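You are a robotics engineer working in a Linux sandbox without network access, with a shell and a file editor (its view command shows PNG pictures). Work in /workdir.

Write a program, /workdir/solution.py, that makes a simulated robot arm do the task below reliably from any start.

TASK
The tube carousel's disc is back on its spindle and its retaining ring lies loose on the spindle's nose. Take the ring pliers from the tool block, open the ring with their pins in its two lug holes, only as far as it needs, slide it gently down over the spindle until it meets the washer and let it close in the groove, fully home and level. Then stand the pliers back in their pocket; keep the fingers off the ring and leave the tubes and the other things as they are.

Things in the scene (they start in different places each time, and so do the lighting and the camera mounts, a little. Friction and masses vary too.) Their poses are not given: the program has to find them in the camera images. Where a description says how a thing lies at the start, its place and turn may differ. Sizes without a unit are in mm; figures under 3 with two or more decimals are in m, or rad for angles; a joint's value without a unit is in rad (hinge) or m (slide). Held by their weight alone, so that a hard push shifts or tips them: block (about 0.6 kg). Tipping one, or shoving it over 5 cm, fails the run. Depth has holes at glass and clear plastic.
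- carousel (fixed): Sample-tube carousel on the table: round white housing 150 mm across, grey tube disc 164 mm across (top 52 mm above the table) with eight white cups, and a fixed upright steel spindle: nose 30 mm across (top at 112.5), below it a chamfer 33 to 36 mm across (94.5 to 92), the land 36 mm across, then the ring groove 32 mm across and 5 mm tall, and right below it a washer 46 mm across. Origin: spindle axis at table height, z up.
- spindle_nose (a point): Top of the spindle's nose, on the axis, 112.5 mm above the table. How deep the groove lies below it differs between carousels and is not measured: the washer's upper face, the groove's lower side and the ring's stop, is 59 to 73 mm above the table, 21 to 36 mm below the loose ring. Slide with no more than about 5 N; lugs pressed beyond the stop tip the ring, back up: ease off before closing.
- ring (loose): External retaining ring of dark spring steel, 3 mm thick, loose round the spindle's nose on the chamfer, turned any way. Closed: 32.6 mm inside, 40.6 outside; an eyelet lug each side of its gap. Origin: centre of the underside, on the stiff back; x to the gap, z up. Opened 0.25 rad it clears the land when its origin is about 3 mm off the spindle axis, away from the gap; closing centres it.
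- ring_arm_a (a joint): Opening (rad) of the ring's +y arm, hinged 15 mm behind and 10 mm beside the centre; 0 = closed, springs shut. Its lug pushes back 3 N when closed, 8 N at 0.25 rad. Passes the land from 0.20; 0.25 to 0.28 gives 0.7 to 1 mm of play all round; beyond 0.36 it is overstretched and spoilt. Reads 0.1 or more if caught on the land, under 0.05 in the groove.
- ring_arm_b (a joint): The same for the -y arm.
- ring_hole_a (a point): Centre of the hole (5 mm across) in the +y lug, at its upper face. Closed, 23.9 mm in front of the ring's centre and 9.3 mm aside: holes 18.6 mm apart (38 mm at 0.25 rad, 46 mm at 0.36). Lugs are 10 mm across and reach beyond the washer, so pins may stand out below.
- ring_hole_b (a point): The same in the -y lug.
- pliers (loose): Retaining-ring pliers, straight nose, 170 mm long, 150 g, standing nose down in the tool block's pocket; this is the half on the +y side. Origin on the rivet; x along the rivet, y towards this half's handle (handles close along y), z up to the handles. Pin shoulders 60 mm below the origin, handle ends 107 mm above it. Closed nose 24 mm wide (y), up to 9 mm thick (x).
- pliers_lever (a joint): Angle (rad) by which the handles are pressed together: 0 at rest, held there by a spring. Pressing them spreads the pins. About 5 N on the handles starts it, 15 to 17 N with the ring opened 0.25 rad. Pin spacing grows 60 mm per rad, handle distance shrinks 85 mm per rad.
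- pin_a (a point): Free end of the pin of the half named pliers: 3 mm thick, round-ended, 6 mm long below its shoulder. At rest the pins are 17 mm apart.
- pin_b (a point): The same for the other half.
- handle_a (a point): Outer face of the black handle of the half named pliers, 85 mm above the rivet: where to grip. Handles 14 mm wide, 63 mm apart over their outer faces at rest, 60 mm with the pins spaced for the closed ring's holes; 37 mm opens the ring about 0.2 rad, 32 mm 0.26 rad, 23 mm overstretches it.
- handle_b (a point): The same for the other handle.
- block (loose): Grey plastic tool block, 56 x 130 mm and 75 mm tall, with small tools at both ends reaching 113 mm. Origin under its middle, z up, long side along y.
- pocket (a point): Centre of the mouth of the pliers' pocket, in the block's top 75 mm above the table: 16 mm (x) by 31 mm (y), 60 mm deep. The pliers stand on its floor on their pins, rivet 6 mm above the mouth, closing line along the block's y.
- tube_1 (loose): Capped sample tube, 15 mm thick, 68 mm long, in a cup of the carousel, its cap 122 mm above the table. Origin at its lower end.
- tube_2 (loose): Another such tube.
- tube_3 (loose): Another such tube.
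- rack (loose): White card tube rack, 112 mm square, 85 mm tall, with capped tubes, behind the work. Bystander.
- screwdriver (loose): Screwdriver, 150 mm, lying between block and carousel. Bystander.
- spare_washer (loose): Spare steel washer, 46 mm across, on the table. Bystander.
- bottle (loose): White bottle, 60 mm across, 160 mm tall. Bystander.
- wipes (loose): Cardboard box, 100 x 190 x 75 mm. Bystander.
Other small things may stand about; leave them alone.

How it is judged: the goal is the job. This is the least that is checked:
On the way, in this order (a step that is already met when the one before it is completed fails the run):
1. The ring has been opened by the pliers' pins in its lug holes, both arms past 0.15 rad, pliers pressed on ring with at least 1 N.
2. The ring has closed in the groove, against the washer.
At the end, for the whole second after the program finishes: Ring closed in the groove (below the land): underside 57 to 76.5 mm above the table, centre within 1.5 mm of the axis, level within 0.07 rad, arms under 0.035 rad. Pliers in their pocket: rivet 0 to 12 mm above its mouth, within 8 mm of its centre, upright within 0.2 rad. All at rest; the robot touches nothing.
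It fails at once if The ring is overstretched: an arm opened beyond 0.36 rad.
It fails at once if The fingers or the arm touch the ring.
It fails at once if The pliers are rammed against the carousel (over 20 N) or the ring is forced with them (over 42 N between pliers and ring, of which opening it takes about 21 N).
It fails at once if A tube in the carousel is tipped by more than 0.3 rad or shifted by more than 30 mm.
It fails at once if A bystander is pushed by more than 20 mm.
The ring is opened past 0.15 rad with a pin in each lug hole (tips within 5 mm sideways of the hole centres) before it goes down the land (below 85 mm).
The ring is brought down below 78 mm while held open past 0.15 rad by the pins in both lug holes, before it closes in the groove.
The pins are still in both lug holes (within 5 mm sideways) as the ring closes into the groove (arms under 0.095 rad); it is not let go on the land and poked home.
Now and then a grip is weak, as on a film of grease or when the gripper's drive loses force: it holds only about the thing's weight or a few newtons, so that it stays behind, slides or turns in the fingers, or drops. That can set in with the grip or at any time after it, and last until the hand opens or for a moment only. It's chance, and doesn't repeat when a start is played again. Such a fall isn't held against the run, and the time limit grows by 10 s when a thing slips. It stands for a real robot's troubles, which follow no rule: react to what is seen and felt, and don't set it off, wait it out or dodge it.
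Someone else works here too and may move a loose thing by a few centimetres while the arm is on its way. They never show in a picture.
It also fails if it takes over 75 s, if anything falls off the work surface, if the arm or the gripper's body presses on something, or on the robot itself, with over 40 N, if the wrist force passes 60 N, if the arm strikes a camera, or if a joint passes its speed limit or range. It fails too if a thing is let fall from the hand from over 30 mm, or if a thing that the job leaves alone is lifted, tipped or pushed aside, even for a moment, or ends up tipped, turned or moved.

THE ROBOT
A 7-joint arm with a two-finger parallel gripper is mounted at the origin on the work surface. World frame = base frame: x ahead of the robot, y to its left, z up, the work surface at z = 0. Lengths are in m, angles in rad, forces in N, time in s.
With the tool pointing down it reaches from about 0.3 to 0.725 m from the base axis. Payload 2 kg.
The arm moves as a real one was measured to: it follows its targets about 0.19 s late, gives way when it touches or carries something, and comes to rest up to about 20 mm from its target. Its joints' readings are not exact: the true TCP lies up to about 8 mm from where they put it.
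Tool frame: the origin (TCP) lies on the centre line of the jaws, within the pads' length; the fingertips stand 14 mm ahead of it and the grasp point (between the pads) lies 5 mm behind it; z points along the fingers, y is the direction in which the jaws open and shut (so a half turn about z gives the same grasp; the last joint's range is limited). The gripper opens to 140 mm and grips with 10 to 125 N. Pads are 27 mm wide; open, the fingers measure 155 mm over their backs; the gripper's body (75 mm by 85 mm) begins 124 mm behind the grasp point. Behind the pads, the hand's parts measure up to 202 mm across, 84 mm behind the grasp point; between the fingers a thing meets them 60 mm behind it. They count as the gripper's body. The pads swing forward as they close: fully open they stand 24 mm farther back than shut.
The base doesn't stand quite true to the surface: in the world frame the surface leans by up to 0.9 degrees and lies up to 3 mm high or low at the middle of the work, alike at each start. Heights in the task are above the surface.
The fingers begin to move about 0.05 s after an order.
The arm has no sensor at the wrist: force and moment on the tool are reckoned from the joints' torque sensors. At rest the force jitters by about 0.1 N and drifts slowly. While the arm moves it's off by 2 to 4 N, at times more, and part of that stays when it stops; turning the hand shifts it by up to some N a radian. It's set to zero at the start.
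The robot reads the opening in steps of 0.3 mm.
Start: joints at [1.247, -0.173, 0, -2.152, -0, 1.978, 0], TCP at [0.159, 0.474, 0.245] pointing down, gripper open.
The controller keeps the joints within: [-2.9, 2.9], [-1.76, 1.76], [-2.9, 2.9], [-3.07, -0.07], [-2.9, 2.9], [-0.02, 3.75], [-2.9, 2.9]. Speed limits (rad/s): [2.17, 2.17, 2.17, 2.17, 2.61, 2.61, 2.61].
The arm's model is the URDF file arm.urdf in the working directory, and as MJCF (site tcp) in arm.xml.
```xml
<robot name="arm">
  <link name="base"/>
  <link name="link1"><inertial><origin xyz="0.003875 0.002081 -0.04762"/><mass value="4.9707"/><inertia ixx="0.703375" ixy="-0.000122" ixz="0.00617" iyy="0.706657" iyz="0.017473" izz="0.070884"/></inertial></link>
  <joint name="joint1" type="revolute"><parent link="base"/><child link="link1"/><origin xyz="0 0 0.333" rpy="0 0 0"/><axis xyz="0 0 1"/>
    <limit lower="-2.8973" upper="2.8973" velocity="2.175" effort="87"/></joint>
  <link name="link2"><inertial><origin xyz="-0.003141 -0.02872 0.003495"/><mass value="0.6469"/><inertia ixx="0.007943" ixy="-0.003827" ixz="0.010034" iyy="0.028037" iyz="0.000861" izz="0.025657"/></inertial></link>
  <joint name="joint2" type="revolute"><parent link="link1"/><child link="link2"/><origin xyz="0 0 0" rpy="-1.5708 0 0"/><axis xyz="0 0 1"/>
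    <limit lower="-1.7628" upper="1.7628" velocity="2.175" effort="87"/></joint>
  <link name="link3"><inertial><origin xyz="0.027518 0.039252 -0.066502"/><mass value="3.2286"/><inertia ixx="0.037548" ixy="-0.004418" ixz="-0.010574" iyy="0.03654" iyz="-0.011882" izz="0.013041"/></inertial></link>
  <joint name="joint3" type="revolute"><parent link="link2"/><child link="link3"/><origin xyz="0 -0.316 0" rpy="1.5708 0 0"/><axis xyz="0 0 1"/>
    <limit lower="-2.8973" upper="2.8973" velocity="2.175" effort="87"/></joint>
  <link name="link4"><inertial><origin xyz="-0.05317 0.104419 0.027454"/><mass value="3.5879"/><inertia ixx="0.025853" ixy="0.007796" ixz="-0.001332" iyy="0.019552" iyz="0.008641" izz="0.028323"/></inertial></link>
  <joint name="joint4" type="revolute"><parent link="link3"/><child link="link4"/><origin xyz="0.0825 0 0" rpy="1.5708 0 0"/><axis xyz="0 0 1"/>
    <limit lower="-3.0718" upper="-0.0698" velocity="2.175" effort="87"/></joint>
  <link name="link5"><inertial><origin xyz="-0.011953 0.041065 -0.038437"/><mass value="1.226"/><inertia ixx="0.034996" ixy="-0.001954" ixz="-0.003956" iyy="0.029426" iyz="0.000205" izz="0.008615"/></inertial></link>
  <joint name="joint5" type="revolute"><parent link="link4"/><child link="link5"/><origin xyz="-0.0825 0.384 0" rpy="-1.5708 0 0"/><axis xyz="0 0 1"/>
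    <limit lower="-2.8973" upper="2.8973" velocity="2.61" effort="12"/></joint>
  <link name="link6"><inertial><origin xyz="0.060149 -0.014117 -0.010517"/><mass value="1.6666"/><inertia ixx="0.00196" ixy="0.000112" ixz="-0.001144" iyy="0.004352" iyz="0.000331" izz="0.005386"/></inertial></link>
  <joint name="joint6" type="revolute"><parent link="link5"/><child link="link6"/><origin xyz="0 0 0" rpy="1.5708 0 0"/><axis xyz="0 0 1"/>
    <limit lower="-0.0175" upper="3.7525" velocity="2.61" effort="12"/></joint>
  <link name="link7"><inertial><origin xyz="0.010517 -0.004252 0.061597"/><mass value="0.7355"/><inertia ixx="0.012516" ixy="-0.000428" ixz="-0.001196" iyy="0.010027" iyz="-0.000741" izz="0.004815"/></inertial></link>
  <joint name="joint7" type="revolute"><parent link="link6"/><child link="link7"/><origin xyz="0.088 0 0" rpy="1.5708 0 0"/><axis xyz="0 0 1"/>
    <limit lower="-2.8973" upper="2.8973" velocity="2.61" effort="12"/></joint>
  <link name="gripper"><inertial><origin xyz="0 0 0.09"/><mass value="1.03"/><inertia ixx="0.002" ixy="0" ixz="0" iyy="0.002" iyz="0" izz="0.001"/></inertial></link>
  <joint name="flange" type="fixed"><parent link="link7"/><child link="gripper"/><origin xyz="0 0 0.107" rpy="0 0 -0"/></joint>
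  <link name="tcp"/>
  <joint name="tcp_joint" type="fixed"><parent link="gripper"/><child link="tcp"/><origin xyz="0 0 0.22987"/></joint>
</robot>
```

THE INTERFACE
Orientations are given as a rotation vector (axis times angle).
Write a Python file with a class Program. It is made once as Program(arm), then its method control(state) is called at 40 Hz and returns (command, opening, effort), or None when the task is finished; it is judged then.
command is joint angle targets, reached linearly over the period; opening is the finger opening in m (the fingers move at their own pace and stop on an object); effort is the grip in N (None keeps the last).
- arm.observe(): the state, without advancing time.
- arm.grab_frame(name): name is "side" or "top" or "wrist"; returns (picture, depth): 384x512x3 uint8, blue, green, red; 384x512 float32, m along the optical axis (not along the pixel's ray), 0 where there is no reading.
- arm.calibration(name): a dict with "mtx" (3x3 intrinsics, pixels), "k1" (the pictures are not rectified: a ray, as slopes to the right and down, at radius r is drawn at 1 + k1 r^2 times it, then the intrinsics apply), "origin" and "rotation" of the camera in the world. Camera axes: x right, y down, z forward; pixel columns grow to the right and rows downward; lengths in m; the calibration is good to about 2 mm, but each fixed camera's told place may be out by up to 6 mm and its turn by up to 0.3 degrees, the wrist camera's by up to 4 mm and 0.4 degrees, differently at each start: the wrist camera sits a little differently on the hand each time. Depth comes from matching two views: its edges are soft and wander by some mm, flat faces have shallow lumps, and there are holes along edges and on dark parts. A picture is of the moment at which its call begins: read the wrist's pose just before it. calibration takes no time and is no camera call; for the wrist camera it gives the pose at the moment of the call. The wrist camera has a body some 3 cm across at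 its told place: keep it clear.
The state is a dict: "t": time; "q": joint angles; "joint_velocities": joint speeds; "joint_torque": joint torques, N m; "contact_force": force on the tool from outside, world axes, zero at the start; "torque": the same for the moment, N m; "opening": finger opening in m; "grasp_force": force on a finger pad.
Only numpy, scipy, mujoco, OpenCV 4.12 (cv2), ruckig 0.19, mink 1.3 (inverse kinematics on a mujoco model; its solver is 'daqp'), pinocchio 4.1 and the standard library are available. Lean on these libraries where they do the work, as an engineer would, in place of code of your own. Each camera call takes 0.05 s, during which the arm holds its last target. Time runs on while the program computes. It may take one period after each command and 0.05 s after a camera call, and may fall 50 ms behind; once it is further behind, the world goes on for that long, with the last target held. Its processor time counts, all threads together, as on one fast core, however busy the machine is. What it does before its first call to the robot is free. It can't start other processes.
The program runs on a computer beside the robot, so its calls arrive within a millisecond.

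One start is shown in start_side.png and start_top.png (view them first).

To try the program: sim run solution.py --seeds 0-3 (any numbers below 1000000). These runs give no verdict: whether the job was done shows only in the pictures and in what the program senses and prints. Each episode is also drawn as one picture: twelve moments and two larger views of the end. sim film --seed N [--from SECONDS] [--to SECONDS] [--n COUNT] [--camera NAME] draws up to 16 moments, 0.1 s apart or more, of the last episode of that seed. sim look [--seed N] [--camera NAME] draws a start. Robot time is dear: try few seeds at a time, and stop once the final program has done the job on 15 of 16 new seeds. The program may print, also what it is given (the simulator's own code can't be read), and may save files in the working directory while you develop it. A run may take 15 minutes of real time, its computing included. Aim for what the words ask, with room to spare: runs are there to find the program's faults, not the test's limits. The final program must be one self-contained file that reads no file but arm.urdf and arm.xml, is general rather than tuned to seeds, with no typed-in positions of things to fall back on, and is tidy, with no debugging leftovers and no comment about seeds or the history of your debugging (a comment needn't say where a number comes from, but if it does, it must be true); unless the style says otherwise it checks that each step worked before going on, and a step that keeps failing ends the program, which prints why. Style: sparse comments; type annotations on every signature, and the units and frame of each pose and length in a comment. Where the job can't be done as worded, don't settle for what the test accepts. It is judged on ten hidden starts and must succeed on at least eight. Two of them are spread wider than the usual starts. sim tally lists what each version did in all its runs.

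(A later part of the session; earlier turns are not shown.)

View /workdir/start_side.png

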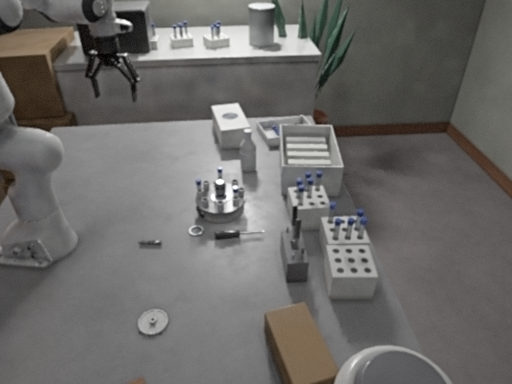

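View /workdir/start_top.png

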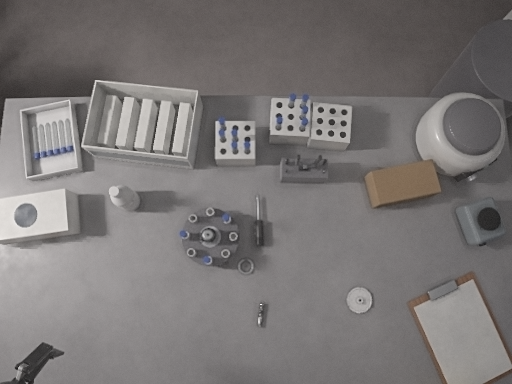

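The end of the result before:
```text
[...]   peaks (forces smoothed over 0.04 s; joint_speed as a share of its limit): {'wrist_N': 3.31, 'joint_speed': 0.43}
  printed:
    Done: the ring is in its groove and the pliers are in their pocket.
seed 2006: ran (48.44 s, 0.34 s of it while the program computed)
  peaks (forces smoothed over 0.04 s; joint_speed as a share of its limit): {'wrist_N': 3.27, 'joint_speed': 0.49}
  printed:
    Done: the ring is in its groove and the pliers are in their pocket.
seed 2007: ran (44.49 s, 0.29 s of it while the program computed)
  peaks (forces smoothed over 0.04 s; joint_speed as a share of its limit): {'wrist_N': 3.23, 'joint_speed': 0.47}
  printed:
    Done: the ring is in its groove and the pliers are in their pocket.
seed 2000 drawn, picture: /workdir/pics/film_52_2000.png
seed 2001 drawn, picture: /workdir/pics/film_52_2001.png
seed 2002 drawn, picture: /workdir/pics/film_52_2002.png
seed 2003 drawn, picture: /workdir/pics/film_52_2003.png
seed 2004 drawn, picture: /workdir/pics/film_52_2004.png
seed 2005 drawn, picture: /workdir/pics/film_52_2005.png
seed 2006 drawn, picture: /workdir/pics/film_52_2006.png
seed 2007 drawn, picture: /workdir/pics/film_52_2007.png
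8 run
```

```bash
cd /workdir && sim run solution.py --seeds 2008-2015 2>&1 | tail -120
```

```text
seed 2008: ran (43.98 s, 0.33 s of it while the program computed)
  peaks (forces smoothed over 0.04 s; joint_speed as a share of its limit): {'wrist_N': 3.12, 'joint_speed': 0.64}
  printed:
    Done: the ring is in its groove and the pliers are in their pocket.
seed 2009: ran (42.55 s, 0.38 s of it while the program computed)
  peaks (forces smoothed over 0.04 s; joint_speed as a share of its limit): {'wrist_N': 3.28, 'joint_speed': 0.43}
  printed:
    Done: the ring is in its groove and the pliers are in their pocket.
seed 2010: ran (44.29 s, 0.37 s of it while the program computed)
  peaks (forces smoothed over 0.04 s; joint_speed as a share of its limit): {'wrist_N': 3.4, 'joint_speed': 0.54}
  printed:
    Done: the ring is in its groove and the pliers are in their pocket.
seed 2011: ran (43.88 s, 0.38 s of it while the program computed)
  peaks (forces smoothed over 0.04 s; joint_speed as a share of its limit): {'wrist_N': 3.22, 'joint_speed': 0.5}
  printed:
    Done: the ring is in its groove and the pliers are in their pocket.
seed 2012: ran (45.07 s, 0.24 s of it while the program computed)
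  peaks (forces smoothed over 0.04 s; joint_speed as a share of its limit): {'wrist_N': 3.25, 'joint_speed': 0.5}
  printed:
    Done: the ring is in its groove and the pliers are in their pocket.
seed 2013: ran (44.63 s, 0.31 s of it while the program computed)
  peaks (forces smoothed over 0.04 s; joint_speed as a share of its limit): {'wrist_N': 3.11, 'joint_speed': 0.51}
  printed:
    Done: the ring is in its groove and the pliers are in their pocket.
seed 2014: ran (60.53 s, 0.3 s of it while the program computed)
  peaks (forces smoothed over 0.04 s; joint_speed as a share of its limit): {'wrist_N': 3.23, 'joint_speed': 0.41}
  printed:
    The pins are not in the lug holes; looking again.
    The pins are not in the lug holes; looking again.
    Done: the ring is in its groove and the pliers are in their pocket.
seed 2015: ran (44.13 s, 0.26 s of it while the program computed)
  peaks (forces smoothed over 0.04 s; joint_speed as a share of its limit): {'wrist_N': 3.36, 'joint_speed': 0.38}
  printed:
    Done: the ring is in its groove and the pliers are in their pocket.
seed 2008 drawn, picture: /workdir/pics/film_60_2008.png
seed 2009 drawn, picture: /workdir/pics/film_60_2009.png
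seed 2010 drawn, picture: /workdir/pics/film_60_2010.png
seed 2011 drawn, picture: /workdir/pics/film_60_2011.png
seed 2012 drawn, picture: /workdir/pics/film_60_2012.png
seed 2013 drawn, picture: /workdir/pics/film_60_2013.png
seed 2014 drawn, picture: /workdir/pics/film_60_2014.png
seed 2015 drawn, picture: /workdir/pics/film_60_2015.png
8 run
```

View /workdir/pics/film_60_2014.png

```bash
cd /workdir && cat solution.py; sim tally | tail -30
```

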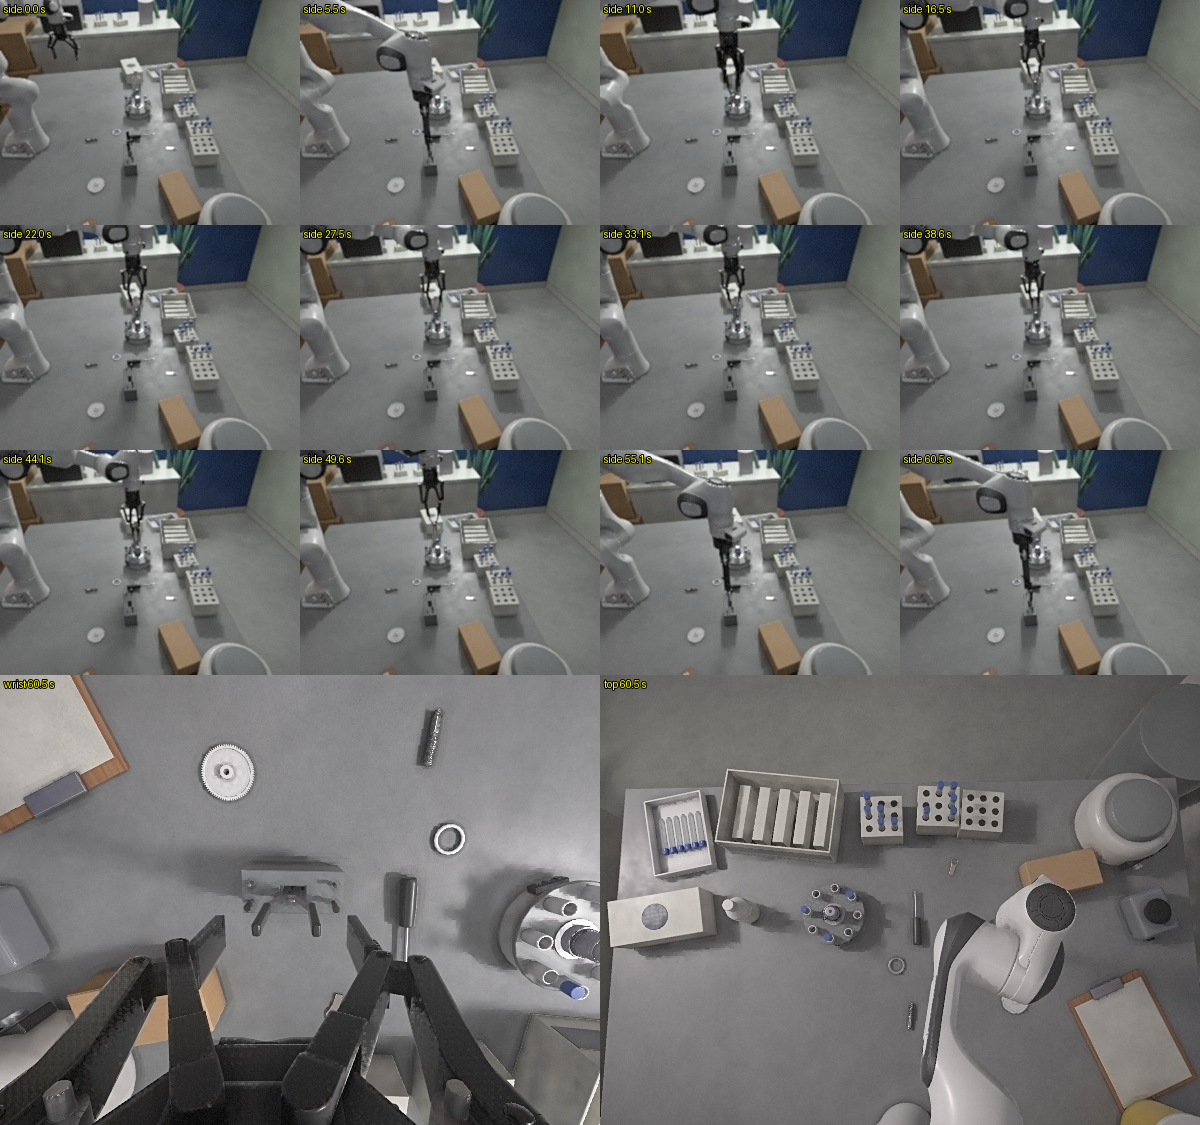

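```text
"""Fit the carousel's retaining ring with the ring pliers and put the pliers back.

Units: m, rad, N, s. Points are in the world (base) frame unless marked as tool frame.
A pose is the TCP's [x, y, z, yaw, pitch, roll] in the world frame, as the joint readings have it;
its angles are zero with the fingers pointing down and tool x along world x.
"""
from __future__ import annotations

from collections import deque
from collections.abc import Generator, Sequence
from dataclasses import dataclass, replace
from typing import Any, TypeVar

import cv2
import mink
import mujoco
import numpy as np
import ruckig
from scipy import ndimage
from scipy.spatial.transform import Rotation

Array = np.ndarray
State = dict[str, Any]
T = TypeVar("T")
Steps = Generator[None, None, T]  # yields once per control period

DT = 0.025  # s
JOINT_SPEED = 1.7  # rad / s
DOWN = np.diag([1.0, -1.0, -1.0])
Z = np.array([0.0, 0.0, 1.0])

# Heights above the table, m.
NOSE_TOP = 0.1125
BLOCK_TOP = 0.075
TRAVEL_HEIGHT = 0.335  # of the TCP; the held pliers clear the bottle

# Lengths, m.
RING_BELOW_NOSE = 0.015  # upper face of the loose ring
STOP_DEPTH = (0.018, 0.040)  # of the washer below the loose ring, with margins
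BLOCK_HALF = (0.028, 0.065)  # block frame
POCKET_DEPTH = 0.060
PIN_LENGTH = 0.006
PLIERS_LENGTH = 0.173  # pin tips to handle ends
HANDLE_TO_SHOULDER = 0.1653  # as depth pictures show it: they round the handle ends off
GRIP_DEPTH = 0.027  # handle ends to TCP

# Edges of a prong's face as the wrist camera sees them at the opening HOLD: start and end (mm,
# pliers frame about the shoulders' midpoint), number of samples, outward direction.
PRONG_EDGES = (
    ([-2.5, 7.3, 0], [-2.5, 11.6, 0], 10, [-1, 0, 0]),
    ([-2.6, 12.5, 5], [-4.0, 12.3, 45], 8, [0, 1, 0]),
    ([-2.6, 6.2, 4], [-3.0, 5.8, 14], 3, [0, -1, 0]),
)

# Finger openings, m.
CLEAR = 0.095
HOLD = 0.062  # pins spaced for the closed ring's holes
BITE = 0.048  # ring opened about 0.1 rad
SPREAD = 0.029  # ring opened about 0.27 rad
# Opening against how far the pads' swing and the handles' roll carry the shoulders along tool z, m.
PLIERS_ADVANCE = ([SPREAD, 0.042, 0.052, HOLD], [0.0045, 0.0037, 0.0022, 0.0])
# Opening against how far the pins must go towards the spindle to keep the ring centred, m.
PINS_INWARD = ([SPREAD, 0.046, 0.057], [0.0042, 0.001, 0.0])

# Forces on a pad, N.
EFFORT = 40.0
HOLD_FORCE = 2.5  # the pliers' own spring gives more than this
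RING_FORCE = 8.3  # from BITE to SPREAD the pliers alone give less, with the ring more


class StepFailed(Exception):
    """A step did not work; the message says why."""


class GripFailed(StepFailed):
    """The pliers have slipped in the fingers, or the fingers have lost their force."""


class PliersLost(Exception):
    """The pliers have left the fingers."""


def rotation(pose: Array) -> Array:
    """Tool axes of a pose."""
    return Rotation.from_euler("ZYX", pose[3:]).as_matrix() @ DOWN


def heading(yaw: float) -> Array:
    return np.array([np.cos(yaw), np.sin(yaw), 0.0])


def azimuth(point: Array) -> float:
    return float(np.arctan2(point[1], point[0]))


def nearest_half_turn(yaw: float, reference: float) -> float:
    return reference + (yaw - reference + np.pi / 2) % np.pi - np.pi / 2


def within_reach(pose: Array, margin: float) -> Array:
    """The pose, drawn towards the base if the arm would come within margin (m) of being stretched."""
    reach = 0.088 + np.sqrt((0.719 - margin) ** 2 - (pose[2] + 0.004) ** 2)  # from the link lengths
    return np.r_[pose[:2] * min(1.0, reach / np.linalg.norm(pose[:2])), pose[2:]]


def eased(count: int) -> Array:
    """Fractions rising to 1 with a soft start and stop."""
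    return (1 - np.cos(np.pi * np.arange(1, count + 1) / count)) / 2


class Servo:
    """Makes the compliant arm track a joint reference by offsetting its targets.

    The gains and torques below were identified from the arm's motion. The torque at which each
    joint slides, either way, is learnt while the arm moves freely and is fed forward. With
    learning off the arm stays soft, and its lag behind the reference measures the contact force.
    """

    JOINT_K = np.array([40.0, 30, 50, 25, 35, 25, 10])  # N m / rad
    JOINT_D = np.array([5.2, 6.4, 7.0, 5.6, 4.2, 2.6, 1.25])  # N m s / rad
    FLANGE_K = np.array([400.0, 400, 400, 15, 15, 15])  # N / m, N m / rad
    FLANGE_D = np.array([37.0, 37, 37, 2, 2, 2])  # N s / m, N m s / rad
    FRICTION = np.array([0.86, 1.0, 0.74, 0.8, 0.73, 0.73, 0.32])  # N m
    BIAS = np.array([0.07, -1.27, -0.09, 1.0, 0.17, 0.09, 0.0])  # N m
    DELAY = 0.065  # s
    DEAD_BAND = 0.0003  # rad
    CREEP = 0.002  # rad / s; slower than this a joint counts as stuck

    def __init__(self, model: mujoco.MjModel, state: State) -> None:
        self.model, self.data = model, mujoco.MjData(model)
        start = [(state["t"] - 1.0, state["q"].copy()), (state["t"] - DT, state["q"].copy())]
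        self.references, self.targets = deque(start, 12), deque(start, 12)
        self.speeds = deque([np.zeros(7)] * 4, 4)  # as measured
        self.speed = np.zeros(7)  # of the reference
        self.forward, self.backward = self.BIAS + self.FRICTION, self.BIAS - self.FRICTION
        self.learning = True
        self.due = state["q"].copy()  # where the joints should be now

    @staticmethod
    def recall(history: deque[tuple[float, Array]], t: float) -> Array:
        times, values = zip(*history)
        return np.array([np.interp(t, times, column) for column in np.transpose(values)])

    def impedance(self, q: Array) -> tuple[Array, Array, Array]:
        """Stiffness, damping and mass in joint space."""
        self.data.qpos[:] = q
        mujoco.mj_forward(self.model, self.data)
        jac, mass = np.zeros((6, 7)), np.zeros((7, 7))
        mujoco.mj_jacBody(self.model, self.data, jac[:3], jac[3:], self.model.body("gripper").id)
        mujoco.mj_fullM(self.model, self.data, mass)
        return (np.diag(self.JOINT_K) + jac.T * self.FLANGE_K @ jac,
                np.diag(self.JOINT_D) + jac.T * self.FLANGE_D @ jac, mass)

    def learn(self, friction: Array, error: Array) -> None:
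        """Follow the friction of sliding joints, and push harder on those stuck off their mark."""
        rising, falling = np.min(self.speeds, 0) > self.CREEP, np.max(self.speeds, 0) < -self.CREEP
        stuck = (abs(self.speeds[-1]) < self.CREEP) & (abs(error) > 0.7 * self.DEAD_BAND)
        nudge = 0.3 * DT * stuck * np.sign(error)
        self.forward += 0.15 * rising * np.clip(friction - self.forward, -0.25, 0.25) + np.maximum(nudge, 0)
        self.backward += 0.15 * falling * np.clip(friction - self.backward, -0.25, 0.25) + np.minimum(nudge, 0)
        self.forward = np.clip(self.forward, self.BIAS - 3, self.BIAS + 3)
        self.backward = np.clip(self.backward, self.BIAS - 3, self.forward)

    def step(self, state: State, reference: Array) -> Array:
        t, q, qd = state["t"], state["q"], state["joint_velocities"]
        last_t, last_reference = self.references[-1]
        speed = (reference - last_reference) / DT
        acceleration = np.clip((speed - self.speed) / DT, -8, 8)
        self.speed = speed
        self.references.append((t, reference))
        self.speeds.append(qd)
        self.due = self.recall(self.references, t - self.DELAY - DT)
        error = self.due - q

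        stiffness, damping, mass = self.impedance(q)
        if self.learning:
            self.learn(stiffness @ (self.recall(self.targets, t - self.DELAY) - q) - damping @ qd
                       - mass @ (qd - self.speeds[-2]) / max(t - last_t, DT), error)
        predicted = error + 0.06 * (speed - qd) * (abs(speed) < 0.01)
        way = np.clip(speed / 0.001 + predicted / self.DEAD_BAND, -1, 1)
        torque = (damping @ speed + mass @ acceleration
                  + (1 + way) / 2 * self.forward + (1 - way) / 2 * self.backward)
        target = reference + np.linalg.solve(stiffness, torque)
        self.targets.append((t + DT, target))
        return target


@dataclass
class Shot:
    """One camera frame, with the camera's origin and axes and the tool's, in the world frame."""

    grey: Array
    depth: Array
    rays: Array  # per pixel, camera frame, z = 1
    matrix: Array
    k1: float
    origin: Array
    axes: Array
    tcp: Array
    tool: Array

    def turned(self, turn: Array) -> Shot:
        """The same frame with hand and camera turned about the TCP."""
        return replace(self, origin=self.tcp + turn @ (self.origin - self.tcp),
                       axes=turn @ self.axes, tool=turn @ self.tool)

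    def cloud(self, stride: int = 1) -> Array:
        depth, rays = self.depth[::stride, ::stride], self.rays[::stride, ::stride]
        valid = depth > 0
        return (rays[valid] * depth[valid, None]) @ self.axes.T + self.origin

    def tool_cloud(self) -> Array:
        return (self.cloud() - self.tcp) @ self.tool

    def pixels(self, points: Array) -> Array:
        local = (points - self.origin) @ self.axes
        slope = local[..., :2] / local[..., 2:]
        slope = slope * (1 + self.k1 * (slope**2).sum(-1, keepdims=True))
        return (slope * np.diag(self.matrix)[:2] + self.matrix[:2, 2]).astype(np.float32)

    def brightness(self, points: Array) -> Array:
        """Log brightness at a grid of points."""
        return np.log(cv2.remap(self.grey, self.pixels(points), None, cv2.INTER_CUBIC).clip(5))

    def behind(self, points: Array) -> Array:
        """How far (m) the seen surface lies behind each of a grid of points; NaN if unknown."""
        depth = cv2.remap(self.depth, self.pixels(points), None, cv2.INTER_NEAREST)
        return np.where(depth > 0, depth - (points - self.origin) @ self.axes[:, 2], np.nan)


def grid(half: float, step: float) -> Array:
    """Level square grid of offsets (m) about zero, indexed [x, y]."""
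    n = round(half / step)
    x, y = np.mgrid[-n:n + 1, -n:n + 1] * step
    return np.stack([x, y, np.zeros_like(x)], -1)


def share(image: Array, mask: Array) -> Array:
    """Mean of the image under the mask, for every placing of the mask."""
    kernel = (mask / mask.sum()).astype(np.float32)
    return cv2.filter2D(image.astype(np.float32), -1, kernel, borderType=cv2.BORDER_REPLICATE)


def peak(score: Array) -> tuple[int, ...]:
    return np.unravel_index(np.argmax(score), score.shape)


def fit_table(points: Array) -> tuple[Array, float]:
    """The table's unit normal and its distance (m) from the origin along it."""
    terms, plane = np.c_[points[:, :2], np.ones(len(points))], np.zeros(3)
    for band in (0.025, 0.012, 0.005):
        near = abs(points[:, 2] - terms @ plane) < band
        plane = np.linalg.lstsq(terms[near], points[near, 2], rcond=None)[0]
    normal = np.r_[-plane[:2], 1]
    return normal / np.linalg.norm(normal), float(plane[2])


def best_block(inside: Array, outside: Array, step: float, yaws: Array) -> tuple[float, tuple[int, ...], float]:
    """Score (2 at best), cell and yaw of the block's outline in two evidence maps."""
    offsets, found = grid(0.084, step), []
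    for yaw in yaws:
        beyond = np.maximum(abs(offsets @ heading(yaw)) - BLOCK_HALF[0],
                            abs(offsets @ heading(yaw + np.pi / 2)) - BLOCK_HALF[1])
        score = share(inside, beyond < 0) + share(outside, (beyond > 0) & (beyond < 0.014))
        score = ndimage.gaussian_filter(score, 0.0015 / step)
        found.append((float(score.max()), peak(score), float(yaw)))
    return max(found)


def survey(shot: Shot) -> tuple[Array, Array, Array, float]:
    """From the top camera: the table's normal, and roughly the spindle's nose, the pocket and its yaw."""
    step, corner, shape = 0.004, np.array([0.22, -0.56]), (150, 280)  # covers the arm's reach
    points = shot.cloud()
    cells = np.round((points[:, :2] - corner) / step).astype(int)
    within = ((cells >= 0) & (cells < shape)).all(1)
    points, cells = points[within], cells[within]
    up, level = fit_table(points[::7])
    height = np.full(shape, -1.0)
    np.maximum.at(height, tuple(cells.T), points @ up - level)
    height = ndimage.grey_closing(height, 3)

    def above(cell: tuple[int, ...], rise: float) -> Array:
        xy = corner + step * np.array(cell)
        return np.r_[xy, level + rise - xy @ up[:2]]

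    radius = np.linalg.norm(grid(0.108, step), axis=-1)
    disc = (share((height > 0.04) & (height < 0.09), (radius > 0.025) & (radius < 0.076))
            + share(height < 0.025, (radius > 0.088) & (radius < 0.105))
            + 0.5 * share(height > 0.085, radius < 0.015))
    # The block is narrower than the racks and boxes, and has the pliers' handles standing on it.
    wide = share(share(height > 0.04, radius < 0.048) > 0.91, radius < 0.056) > 0.01
    block = (height > 0.055) & ~wide & (ndimage.maximum_filter(height, 33) > 0.12)
    score, cell, yaw = best_block(block, height < 0.05, step, np.radians(np.arange(-90, 90, 7.5)))
    if disc.max() < 1.7 or score < 1.4:
        raise StepFailed("the top camera does not show both the carousel and the tool block")
    return up, above(peak(disc), NOSE_TOP), above(cell, BLOCK_TOP), yaw


def locate_block(shot: Shot, mouth: Array, yaw: float) -> tuple[Array, float]:
    """Centre of the pocket's mouth and the block's yaw, given rough ones."""
    points = shot.cloud(2)
    points = points[abs(points[:, 2] - mouth[2]) < 0.014]
    for half, step, turns in ((0.15, 0.003, np.arange(-0.6, 0.61, 0.06)),
                              (0.09, 0.001, np.arange(-0.045, 0.046, 0.015))):
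        heights = points[np.linalg.norm(points[:, :2] - mouth[:2], axis=1) < half / 2, 2]
        if len(heights) < 50:
            raise StepFailed("the tool block is not near where it was")
        cells = np.r_[mouth[:2], np.median(heights)] + grid(half, step)
        behind = shot.behind(cells)
        top = np.where(np.isnan(behind) | (behind < -0.006), 0.5, behind < 0.015)
        score, cell, yaw = best_block(top, 1 - top, step, yaw + turns)
        mouth = cells[cell]
    if score < 1.4:
        raise StepFailed("the tool block is not seen clearly")
    return mouth, yaw


def standing_handles(shot: Shot, axes: Array, ends: Array) -> Array | None:
    """Midpoint of the standing pliers' handle ends, given a rough one and the block's axes."""
    local = (shot.cloud() - ends) @ axes
    local = local[(abs(local) < [0.03, 0.042, 0.012]).all(1)]
    found = []
    for side in (-1, 1):
        handle = local[side * local[:, 1] > 0.008]
        if len(handle) < 25:
            return None
        top = np.percentile(handle[:, 2], 85)
        found.append(np.r_[handle[handle[:, 2] > top - 0.004, :2].mean(0), top])
    return ends + axes @ np.mean(found, 0)


def locate_spindle(shots: Sequence[Shot], nose: Array) -> Array:
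    """Centre of the spindle's top face, given a rough one: by depth, then by its dark centre hole."""
    points = np.vstack([shot.cloud(2) for shot in shots])
    for reach, band in ((0.04, 0.006), (0.02, 0.004), (0.01, 0.003)):
< truncated lines 336-717 >
...firmly; gripping again.")
                yield from self.set_down(0.035)
                continue
            self.holding = True
            yield from self.move(self.shifted(0.075 * self.up), 0.15)
            return
        raise StepFailed("the pliers cannot be taken from their pocket")

    def straddle_handles(self) -> Steps[bool]:
        """Bring the open fingers round the handles; False if these are not, or no longer, where expected."""
        ends = yield from self.find_standing_pliers()
        if ends is None:
            return False
        tcp = ends + self.upright(self.block_yaw) @ [0, self.jaws, -GRIP_DEPTH]
        for height in (0.045, 0.0):
            yield from self.move(self.hand_at(tcp + height * self.up, self.block_yaw), 0.15)
            yield from self.wait(0.1)
            seen = standing_handles(self.shoot(), self.upright(self.block_yaw), ends)
            if seen is None or np.linalg.norm(seen - ends) > 0.005:
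                yield from self.move(self.shifted((0.07 - height) * self.up), 0.15)
                return False
            yield
        return True

    def check_grip(self) -> None:
        if self.state["grasp_force"] < HOLD_FORCE or self.state["opening"] > self.opening + 0.002:
            raise GripFailed("the fingers have lost their force")
        if abs(self.grip.ends[:, 2].mean() + GRIP_DEPTH) > 0.007 or self.grip.axes()[2, 2] > -np.cos(0.13):
            raise GripFailed("the pliers have slipped in the fingers")

    def watch_grip(self, shots: Sequence[Shot]) -> None:
        """Forget where the shoulders are if the handles have moved between the pads."""
        ends = held_handles(shots)
        if np.linalg.norm((ends - self.grip.ends).mean(0)) > 0.0015:
            self.grip = Grip.hanging(ends)

    def find_pins(self, backdrop: Array) -> Steps[None]:
        """Sweep the shoulders across a point over dark and bright things, ending 30 mm beyond it."""
        yaw, shots = self.pose[3], []
        yield from self.move(self.pliers_at(backdrop - 0.03 * heading(yaw), yaw), 0.1, 0.5)
        start = self.pose
        for i, part in enumerate(eased(54)):
            aside = 0.006 * np.sin(2 * np.pi * part) * heading(yaw + np.pi / 2)
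            self.pose = start + np.r_[0.06 * part * heading(yaw) + aside, 0, 0, 0]
            yield
            if i % 3 == 2 and i > 3:
                shots.append(self.shoot())
        yield from self.wait(0.15)
        self.grip = measure_grip(shots)

    def shoulders_offset(self) -> Array:
        """The shoulders' midpoint in the tool frame at the present opening."""
        return self.grip.shoulders + np.interp(self.opening, *PLIERS_ADVANCE) * Z

    def shoulders(self) -> Array:
        tcp, tool = self.forward(self.state["q"])
        return tcp + tool @ self.shoulders_offset()

    def pliers_at(self, shoulders: Array, yaw: float) -> Array:
        """Pose that holds the pliers upright with their shoulders' midpoint at the given place."""
        tool = self.upright(yaw) @ self.grip.axes().T
        return self.pose_of(shoulders - tool @ self.shoulders_offset(), tool, yaw)

    def stow_pliers(self) -> Steps[None]:
        def view() -> Array:
            return self.pliers_at(self.mouth + 0.06 * self.up + 0.03 * heading(self.block_yaw), self.block_yaw)

        def height() -> float:
            return float((self.shoulders() - self.mouth) @ self.up)

        yield from self.travel(view())
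        for attempt in range(4):
            shots = yield from self.look(level=True)
            self.mouth, self.block_yaw = locate_block(shots[0], self.at_height(self.mouth, BLOCK_TOP), self.block_yaw)
            self.watch_grip(shots)
            if attempt or not self.grip.measured:
                yield from self.find_pins(self.mouth + 0.055 * self.up - 0.01 * heading(self.block_yaw))
            yield
            yield from self.move(self.pliers_at(self.mouth + 0.05 * self.up, self.block_yaw), 0.1, 0.5)
            yield from self.move(self.pliers_at(self.mouth + 0.012 * self.up, self.block_yaw), 0.08, 0.5)
            yield from self.press(0.058, 0.035, 0.003)
            if height() < -0.035:
                yield from self.set_down(POCKET_DEPTH - PIN_LENGTH + height() + 0.008)
                yield from self.move(self.shifted(0.07 * self.up), 0.15)
                return
            print("The pliers missed their pocket; looking again.")
            yield from self.move(self.shifted((0.06 - height()) * self.up), 0.08, 0.5)
            self.servo.learning = True
            yield from self.move(view(), 0.1, 0.5)
        raise StepFailed("the pliers do not go into their pocket")

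    def set_down(self, distance: float) -> Steps[None]:
        """Lower the pliers, already in the pocket, to its floor and let go."""
        yield from self.press(distance, 0.02, 0.002)
        self.holding = False
        yield from self.ease_off()
        yield from self.set_fingers(0.07, 0.2)
        yield from self.set_fingers(CLEAR, 0.15)
        self.servo.learning = True

    # Fitting the ring

    def find_loose_ring(self) -> Steps[None]:
        for _ in range(3):
            shots = yield from self.look(2, level=True)
            self.nose = locate_spindle(shots, self.at_height(self.nose, NOSE_TOP))
            self.sight_ring(shots)
            yield
            if self.sightings:
                return
            yield from self.move(self.shifted(0.015 * heading(self.pose[3] + 0.8)), 0.1, 0.5)
        raise StepFailed("the ring is not seen on the spindle's nose")

    def sight_ring(self, shots: Sequence[Shot]) -> None:
        """Add a sighting and take the median of them all, as a shadow can spoil any one."""
        axis = self.nose - RING_BELOW_NOSE * self.up
        gap, span = (self.ring.gap, 0.3) if self.sightings else (0.0, np.pi)
        ring = locate_ring(shots, axis, gap, span)
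        if ring:
            self.sightings.append(np.r_[ring.centre() - axis, ring.gap])
        if self.sightings:
            *offset, gap = np.median(self.sightings, 0)
            self.ring = Ring(axis + offset + Ring.hole(0.0).real * heading(gap), gap, 0.0)

    def depth(self) -> float:
        """How far the shoulders are below the loose ring's upper face."""
        return float((self.nose - self.shoulders()) @ self.up) - RING_BELOW_NOSE

    def use_pliers(self) -> Steps[StepFailed | None]:
        """Fit the ring and come away from it; returns what went wrong, if anything."""
        trouble = None
        yaw = nearest_half_turn(self.ring.gap, azimuth(self.nose))
        yield from self.travel(self.pliers_at(self.nose + 0.06 * self.up - 0.03 * heading(yaw), yaw))
        try:
            yield from self.engage_ring()
            yield from self.seat_ring()
        except StepFailed as failure:
            print(f"Breaking off: {failure}.")
            trouble = failure
        depth = self.depth()
        yield from self.withdraw()
        if depth > STOP_DEPTH[0]:
            yaw = self.pose[3]
            yield from self.move(self.pliers_at(self.nose + 0.02 * self.up + 0.034 * heading(yaw), yaw), 0.1, 0.5)
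            shots = yield from self.look(2)
            centre = locate_spindle(shots, self.nose) - (RING_BELOW_NOSE + depth) * self.up
            ring = locate_ring(shots, centre, self.ring.gap, 0.3, np.arange(0, 0.23, 0.02))
            self.ring_home = bool(ring and ring.angle < 0.05 and np.linalg.norm(ring.centre() - centre) < 0.0015)
            yield
            if not self.ring_home:
                return StepFailed("the ring is not seen closed in its groove")
        return trouble

    def engage_ring(self) -> Steps[None]:
        """Get the pins into the lug holes and take up the ring's spring."""
        for along in (0.0, 0.0, 0.001, -0.001):
            self.watch_grip([self.shoot()])
            self.check_grip()
            yield from self.find_pins(self.nose + 0.03 * self.up)
            self.check_grip()
            yield from self.find_loose_ring()
            if (yield from self.aim_pins()) and (yield from self.insert_pins(along)):
                return
            print("The pins are not in the lug holes; looking again.")
            yield from self.withdraw()
        raise StepFailed("the pins do not go into the lug holes")

    def aim_pins(self) -> Steps[bool]:
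        """Take a last look with the pins just short of hiding the eyelets."""
        yaw = nearest_half_turn(self.ring.gap, self.pose[3])
        yield from self.move(self.pliers_at(self.ring.holes + 0.027 * self.up + 0.008 * heading(yaw), yaw), 0.1, 0.5)
        shots = yield from self.look(2)
        self.watch_grip(shots)
        self.sight_ring(shots)
        yield
        return self.grip.measured

    def insert_pins(self, along: float) -> Steps[bool]:
        """Lower the pins, along (m) off the holes, and squeeze; True if the ring pushes back."""
        yaw = nearest_half_turn(self.ring.gap, self.pose[3])
        holes = self.ring.holes + along * heading(yaw)
        self.sightings.clear()  # the pins may move the ring
        yield from self.move(self.pliers_at(holes + 0.021 * self.up, yaw), 0.03, 0.2)
        yield from self.move(self.pliers_at(holes + 0.009 * self.up, yaw), 0.02, 0.2)
        yield from self.press(0.010, 0.008, 0.0015)
        yield from self.wait(0.1)
        yield from self.ease_off()
        if self.depth() < -0.003:
            return False
        yield from self.work_pliers(BITE)
        self.check_grip()
        return self.state["grasp_force"] > RING_FORCE

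    def work_pliers(self, opening: float, shift: Array = 0 * Z, least_force: float = 0.0) -> Steps[bool]:
        """Open or close the ring, keeping it about the spindle but for the shift (m).

        Stops, returning False, if the force on the pads falls under least_force (N).
        """
        def offset() -> Array:
            inward = np.interp(self.opening, *PINS_INWARD) * heading(self.ring.gap)
            return self.tilt @ rotation(self.pose) @ self.shoulders_offset() + inward

        start, anchor = self.opening, self.pose[:3] + offset()
        for part in eased(int(abs(opening - start) / 0.016 / DT) + 8):
            self.opening = start + part * (opening - start)
            self.pose = np.r_[anchor - offset() + np.sin(part * np.pi / 2) * shift, self.pose[3:]]
            yield
            if self.state["grasp_force"] < least_force:
                return False
        yield from self.wait(0.1)
        return True

    def seat_ring(self) -> Steps[None]:
        """Open the ring clear of the chamfer, slide it to the washer and let it close."""
        axis = self.nose - RING_BELOW_NOSE * self.up
        shift = axis - self.ring.centre() + 0.003 * self.up
        for inward in (0.0007, -0.0014, 0.0007, 0.0):
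            try:
                self.servo.learning = self.depth() < 0.003
                yield from self.spread_ring(shift)
                stalled = yield from self.press(STOP_DEPTH[1] - self.depth(), 0.008, 0.0026, 1.0)
                at_stop = stalled and self.depth() > STOP_DEPTH[0]
                yield from self.ease_off(0.0003)
                if (at_stop and (yield from self.work_pliers(BITE, least_force=RING_FORCE))
                        and (yield from self.work_pliers(HOLD, least_force=HOLD_FORCE))):
                    return
                print("The ring has caught on the land; trying again.")
                yield from self.spread_ring()
                rise = 0.006 if at_stop else self.depth() + 0.003
                yield from self.move(self.shifted(rise * self.up), 0.015, 0.2)
                shift = (0.0006 if at_stop else -inward) * heading(self.ring.gap)
            except GripFailed:
                yield from self.renew_grip()
                shift = 0 * Z
        raise StepFailed("the ring does not go home")

    def spread_ring(self, shift: Array = 0 * Z) -> Steps[None]:
        yield from self.work_pliers(SPREAD, shift)
        yield from self.wait(0.2)
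        self.check_grip()
        if self.state["grasp_force"] < RING_FORCE + 1:
            raise GripFailed("the ring has come off the pins")

    def renew_grip(self) -> Steps[None]:
        """After the grip gave way: a ring caught on the land holds the pliers up just long enough to grip afresh."""
        yield from self.ease_off()
        yield from self.wait(0.15)
        if self.state["opening"] < self.opening + 0.002 and self.state["grasp_force"] > RING_FORCE:
            return
        yield from self.work_pliers(HOLD, least_force=0.5)
        caught = self.state["opening"]
        if caught > 0.058:
            raise GripFailed("the grip on the pliers gave way")
        print("The grip gave way with the ring on the land; gripping again.")
        self.holding, paused = False, self.opening
        self.opening = caught + 0.012
        yield from self.wait(0.1)
        self.opening = min(paused, caught) - 0.006
        yield from self.wait(0.3)
        self.holding = True

    def withdraw(self) -> Steps[None]:
        """Slacken the pins in their holes and lift them above the spindle."""
        if self.opening < HOLD and not (yield from self.work_pliers(HOLD, least_force=0.5)):
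            yield from self.work_pliers(self.opening - 0.005)
        if self.depth() > -PIN_LENGTH:
            yield from self.move(self.shifted(0.009 * self.up), 0.02, 0.2)
        self.servo.learning = True
        yield from self.move(self.shifted(max(self.depth() + 0.035, 0) * self.up), 0.08, 0.5)
        if self.opening < HOLD:
            yield from self.set_fingers(HOLD, 0.5)
version 1, dev/p0.py: 2 runs, on seeds 0-1; peak wrist force 0 N, highest fall 0 mm, largest shift of a thing to be left alone 0 mm
version 2, dev/p1.py: 1 runs, on seeds 0; peak wrist force 2 N, highest fall 0 mm, largest shift of a thing to be left alone 0 mm
version 3, dev/p2.py: 1 runs, on seeds 0; peak wrist force 61 N, highest fall 0 mm, largest shift of a thing to be left alone 153 mm
version 4, dev/p2.py: 1 runs, on seeds 0; peak wrist force 4 N, highest fall 0 mm, largest shift of a thing to be left alone 0 mm
version 5, dev/p3.py: 3 runs, on seeds 1-3; peak wrist force 4 N, highest fall 0 mm, largest shift of a thing to be left alone 0 mm
version 6, dev/run.py: 33 runs, on seeds 0-8,10-15,100-109; peak wrist force 5 N, highest fall 0 mm, largest shift of a thing to be left alone 0 mm
version 7, dev/f_CDA.py: 1 runs, on seeds 12; peak wrist force 4 N, highest fall 18 mm, largest shift of a thing to be left alone 0 mm
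version 8, dev/f_BEF.py: 1 runs, on seeds 15; peak wrist force 4 N, highest fall 2 mm, largest shift of a thing to be left alone 0 mm
version 9, dev/f_A.py: 1 runs, on seeds 12; peak wrist force 3 N, highest fall 0 mm, largest shift of a thing to be left alone 0 mm
version 10, solution.py as it stands: 16 runs, on seeds 2000-2015; peak wrist force 3 N, highest fall 0 mm, largest shift of a thing to be left alone 0 mm
```

```bash
cd /workdir && sim film --seed 2014 --camera wrist --from 15 --to 52 --n 16; sim film --seed 2009 --camera wrist --from 20 --to 34 --n 12; sim film --seed 2003 --camera wrist --from 28 --to 38 --n 6
```

```text
picture: /workdir/pics/part_1_2014.png
picture: /workdir/pics/part_2_2009.png
picture: /workdir/pics/part_3_2003.png
```

View /workdir/pics/part_1_2014.png

View /workdir/pics/part_2_2009.png

View /workdir/pics/part_3_2003.png

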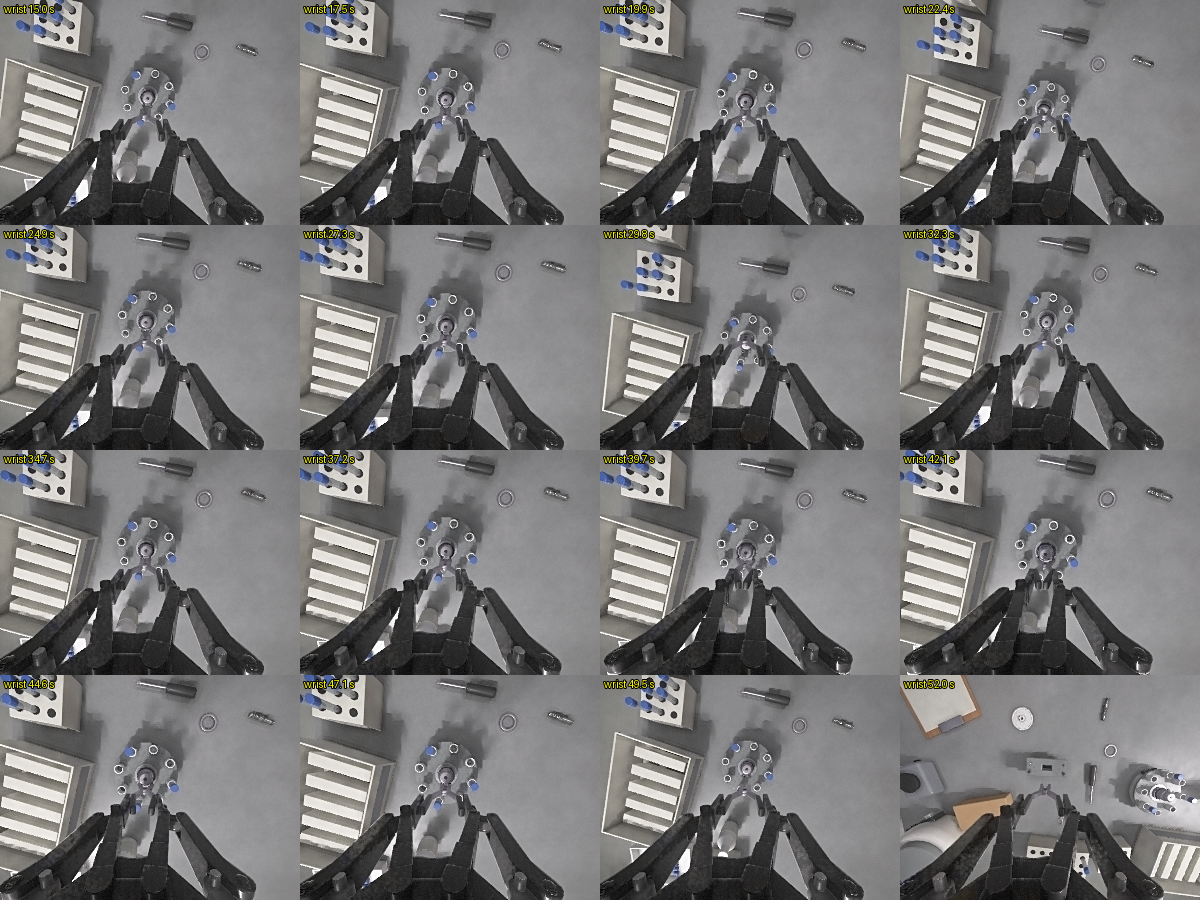

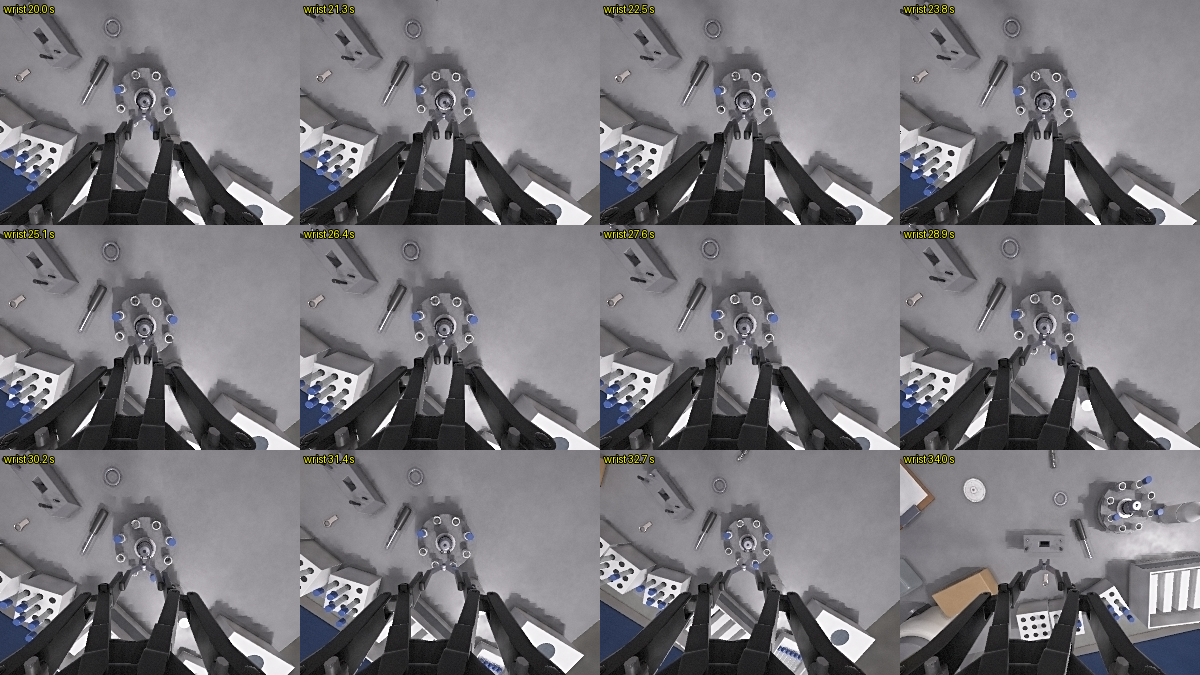

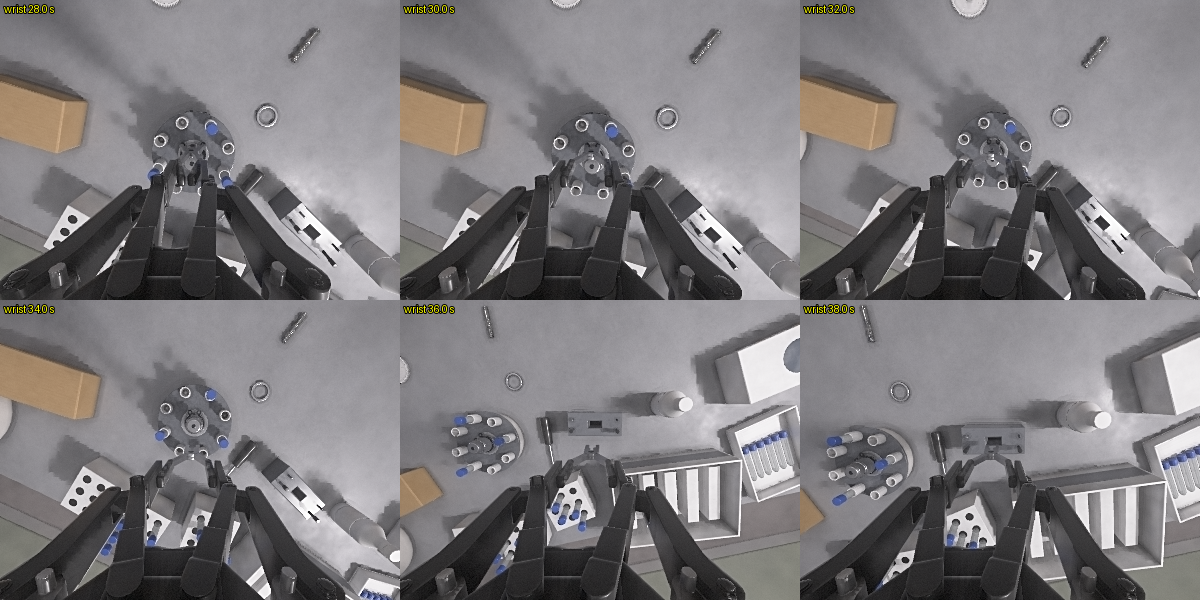

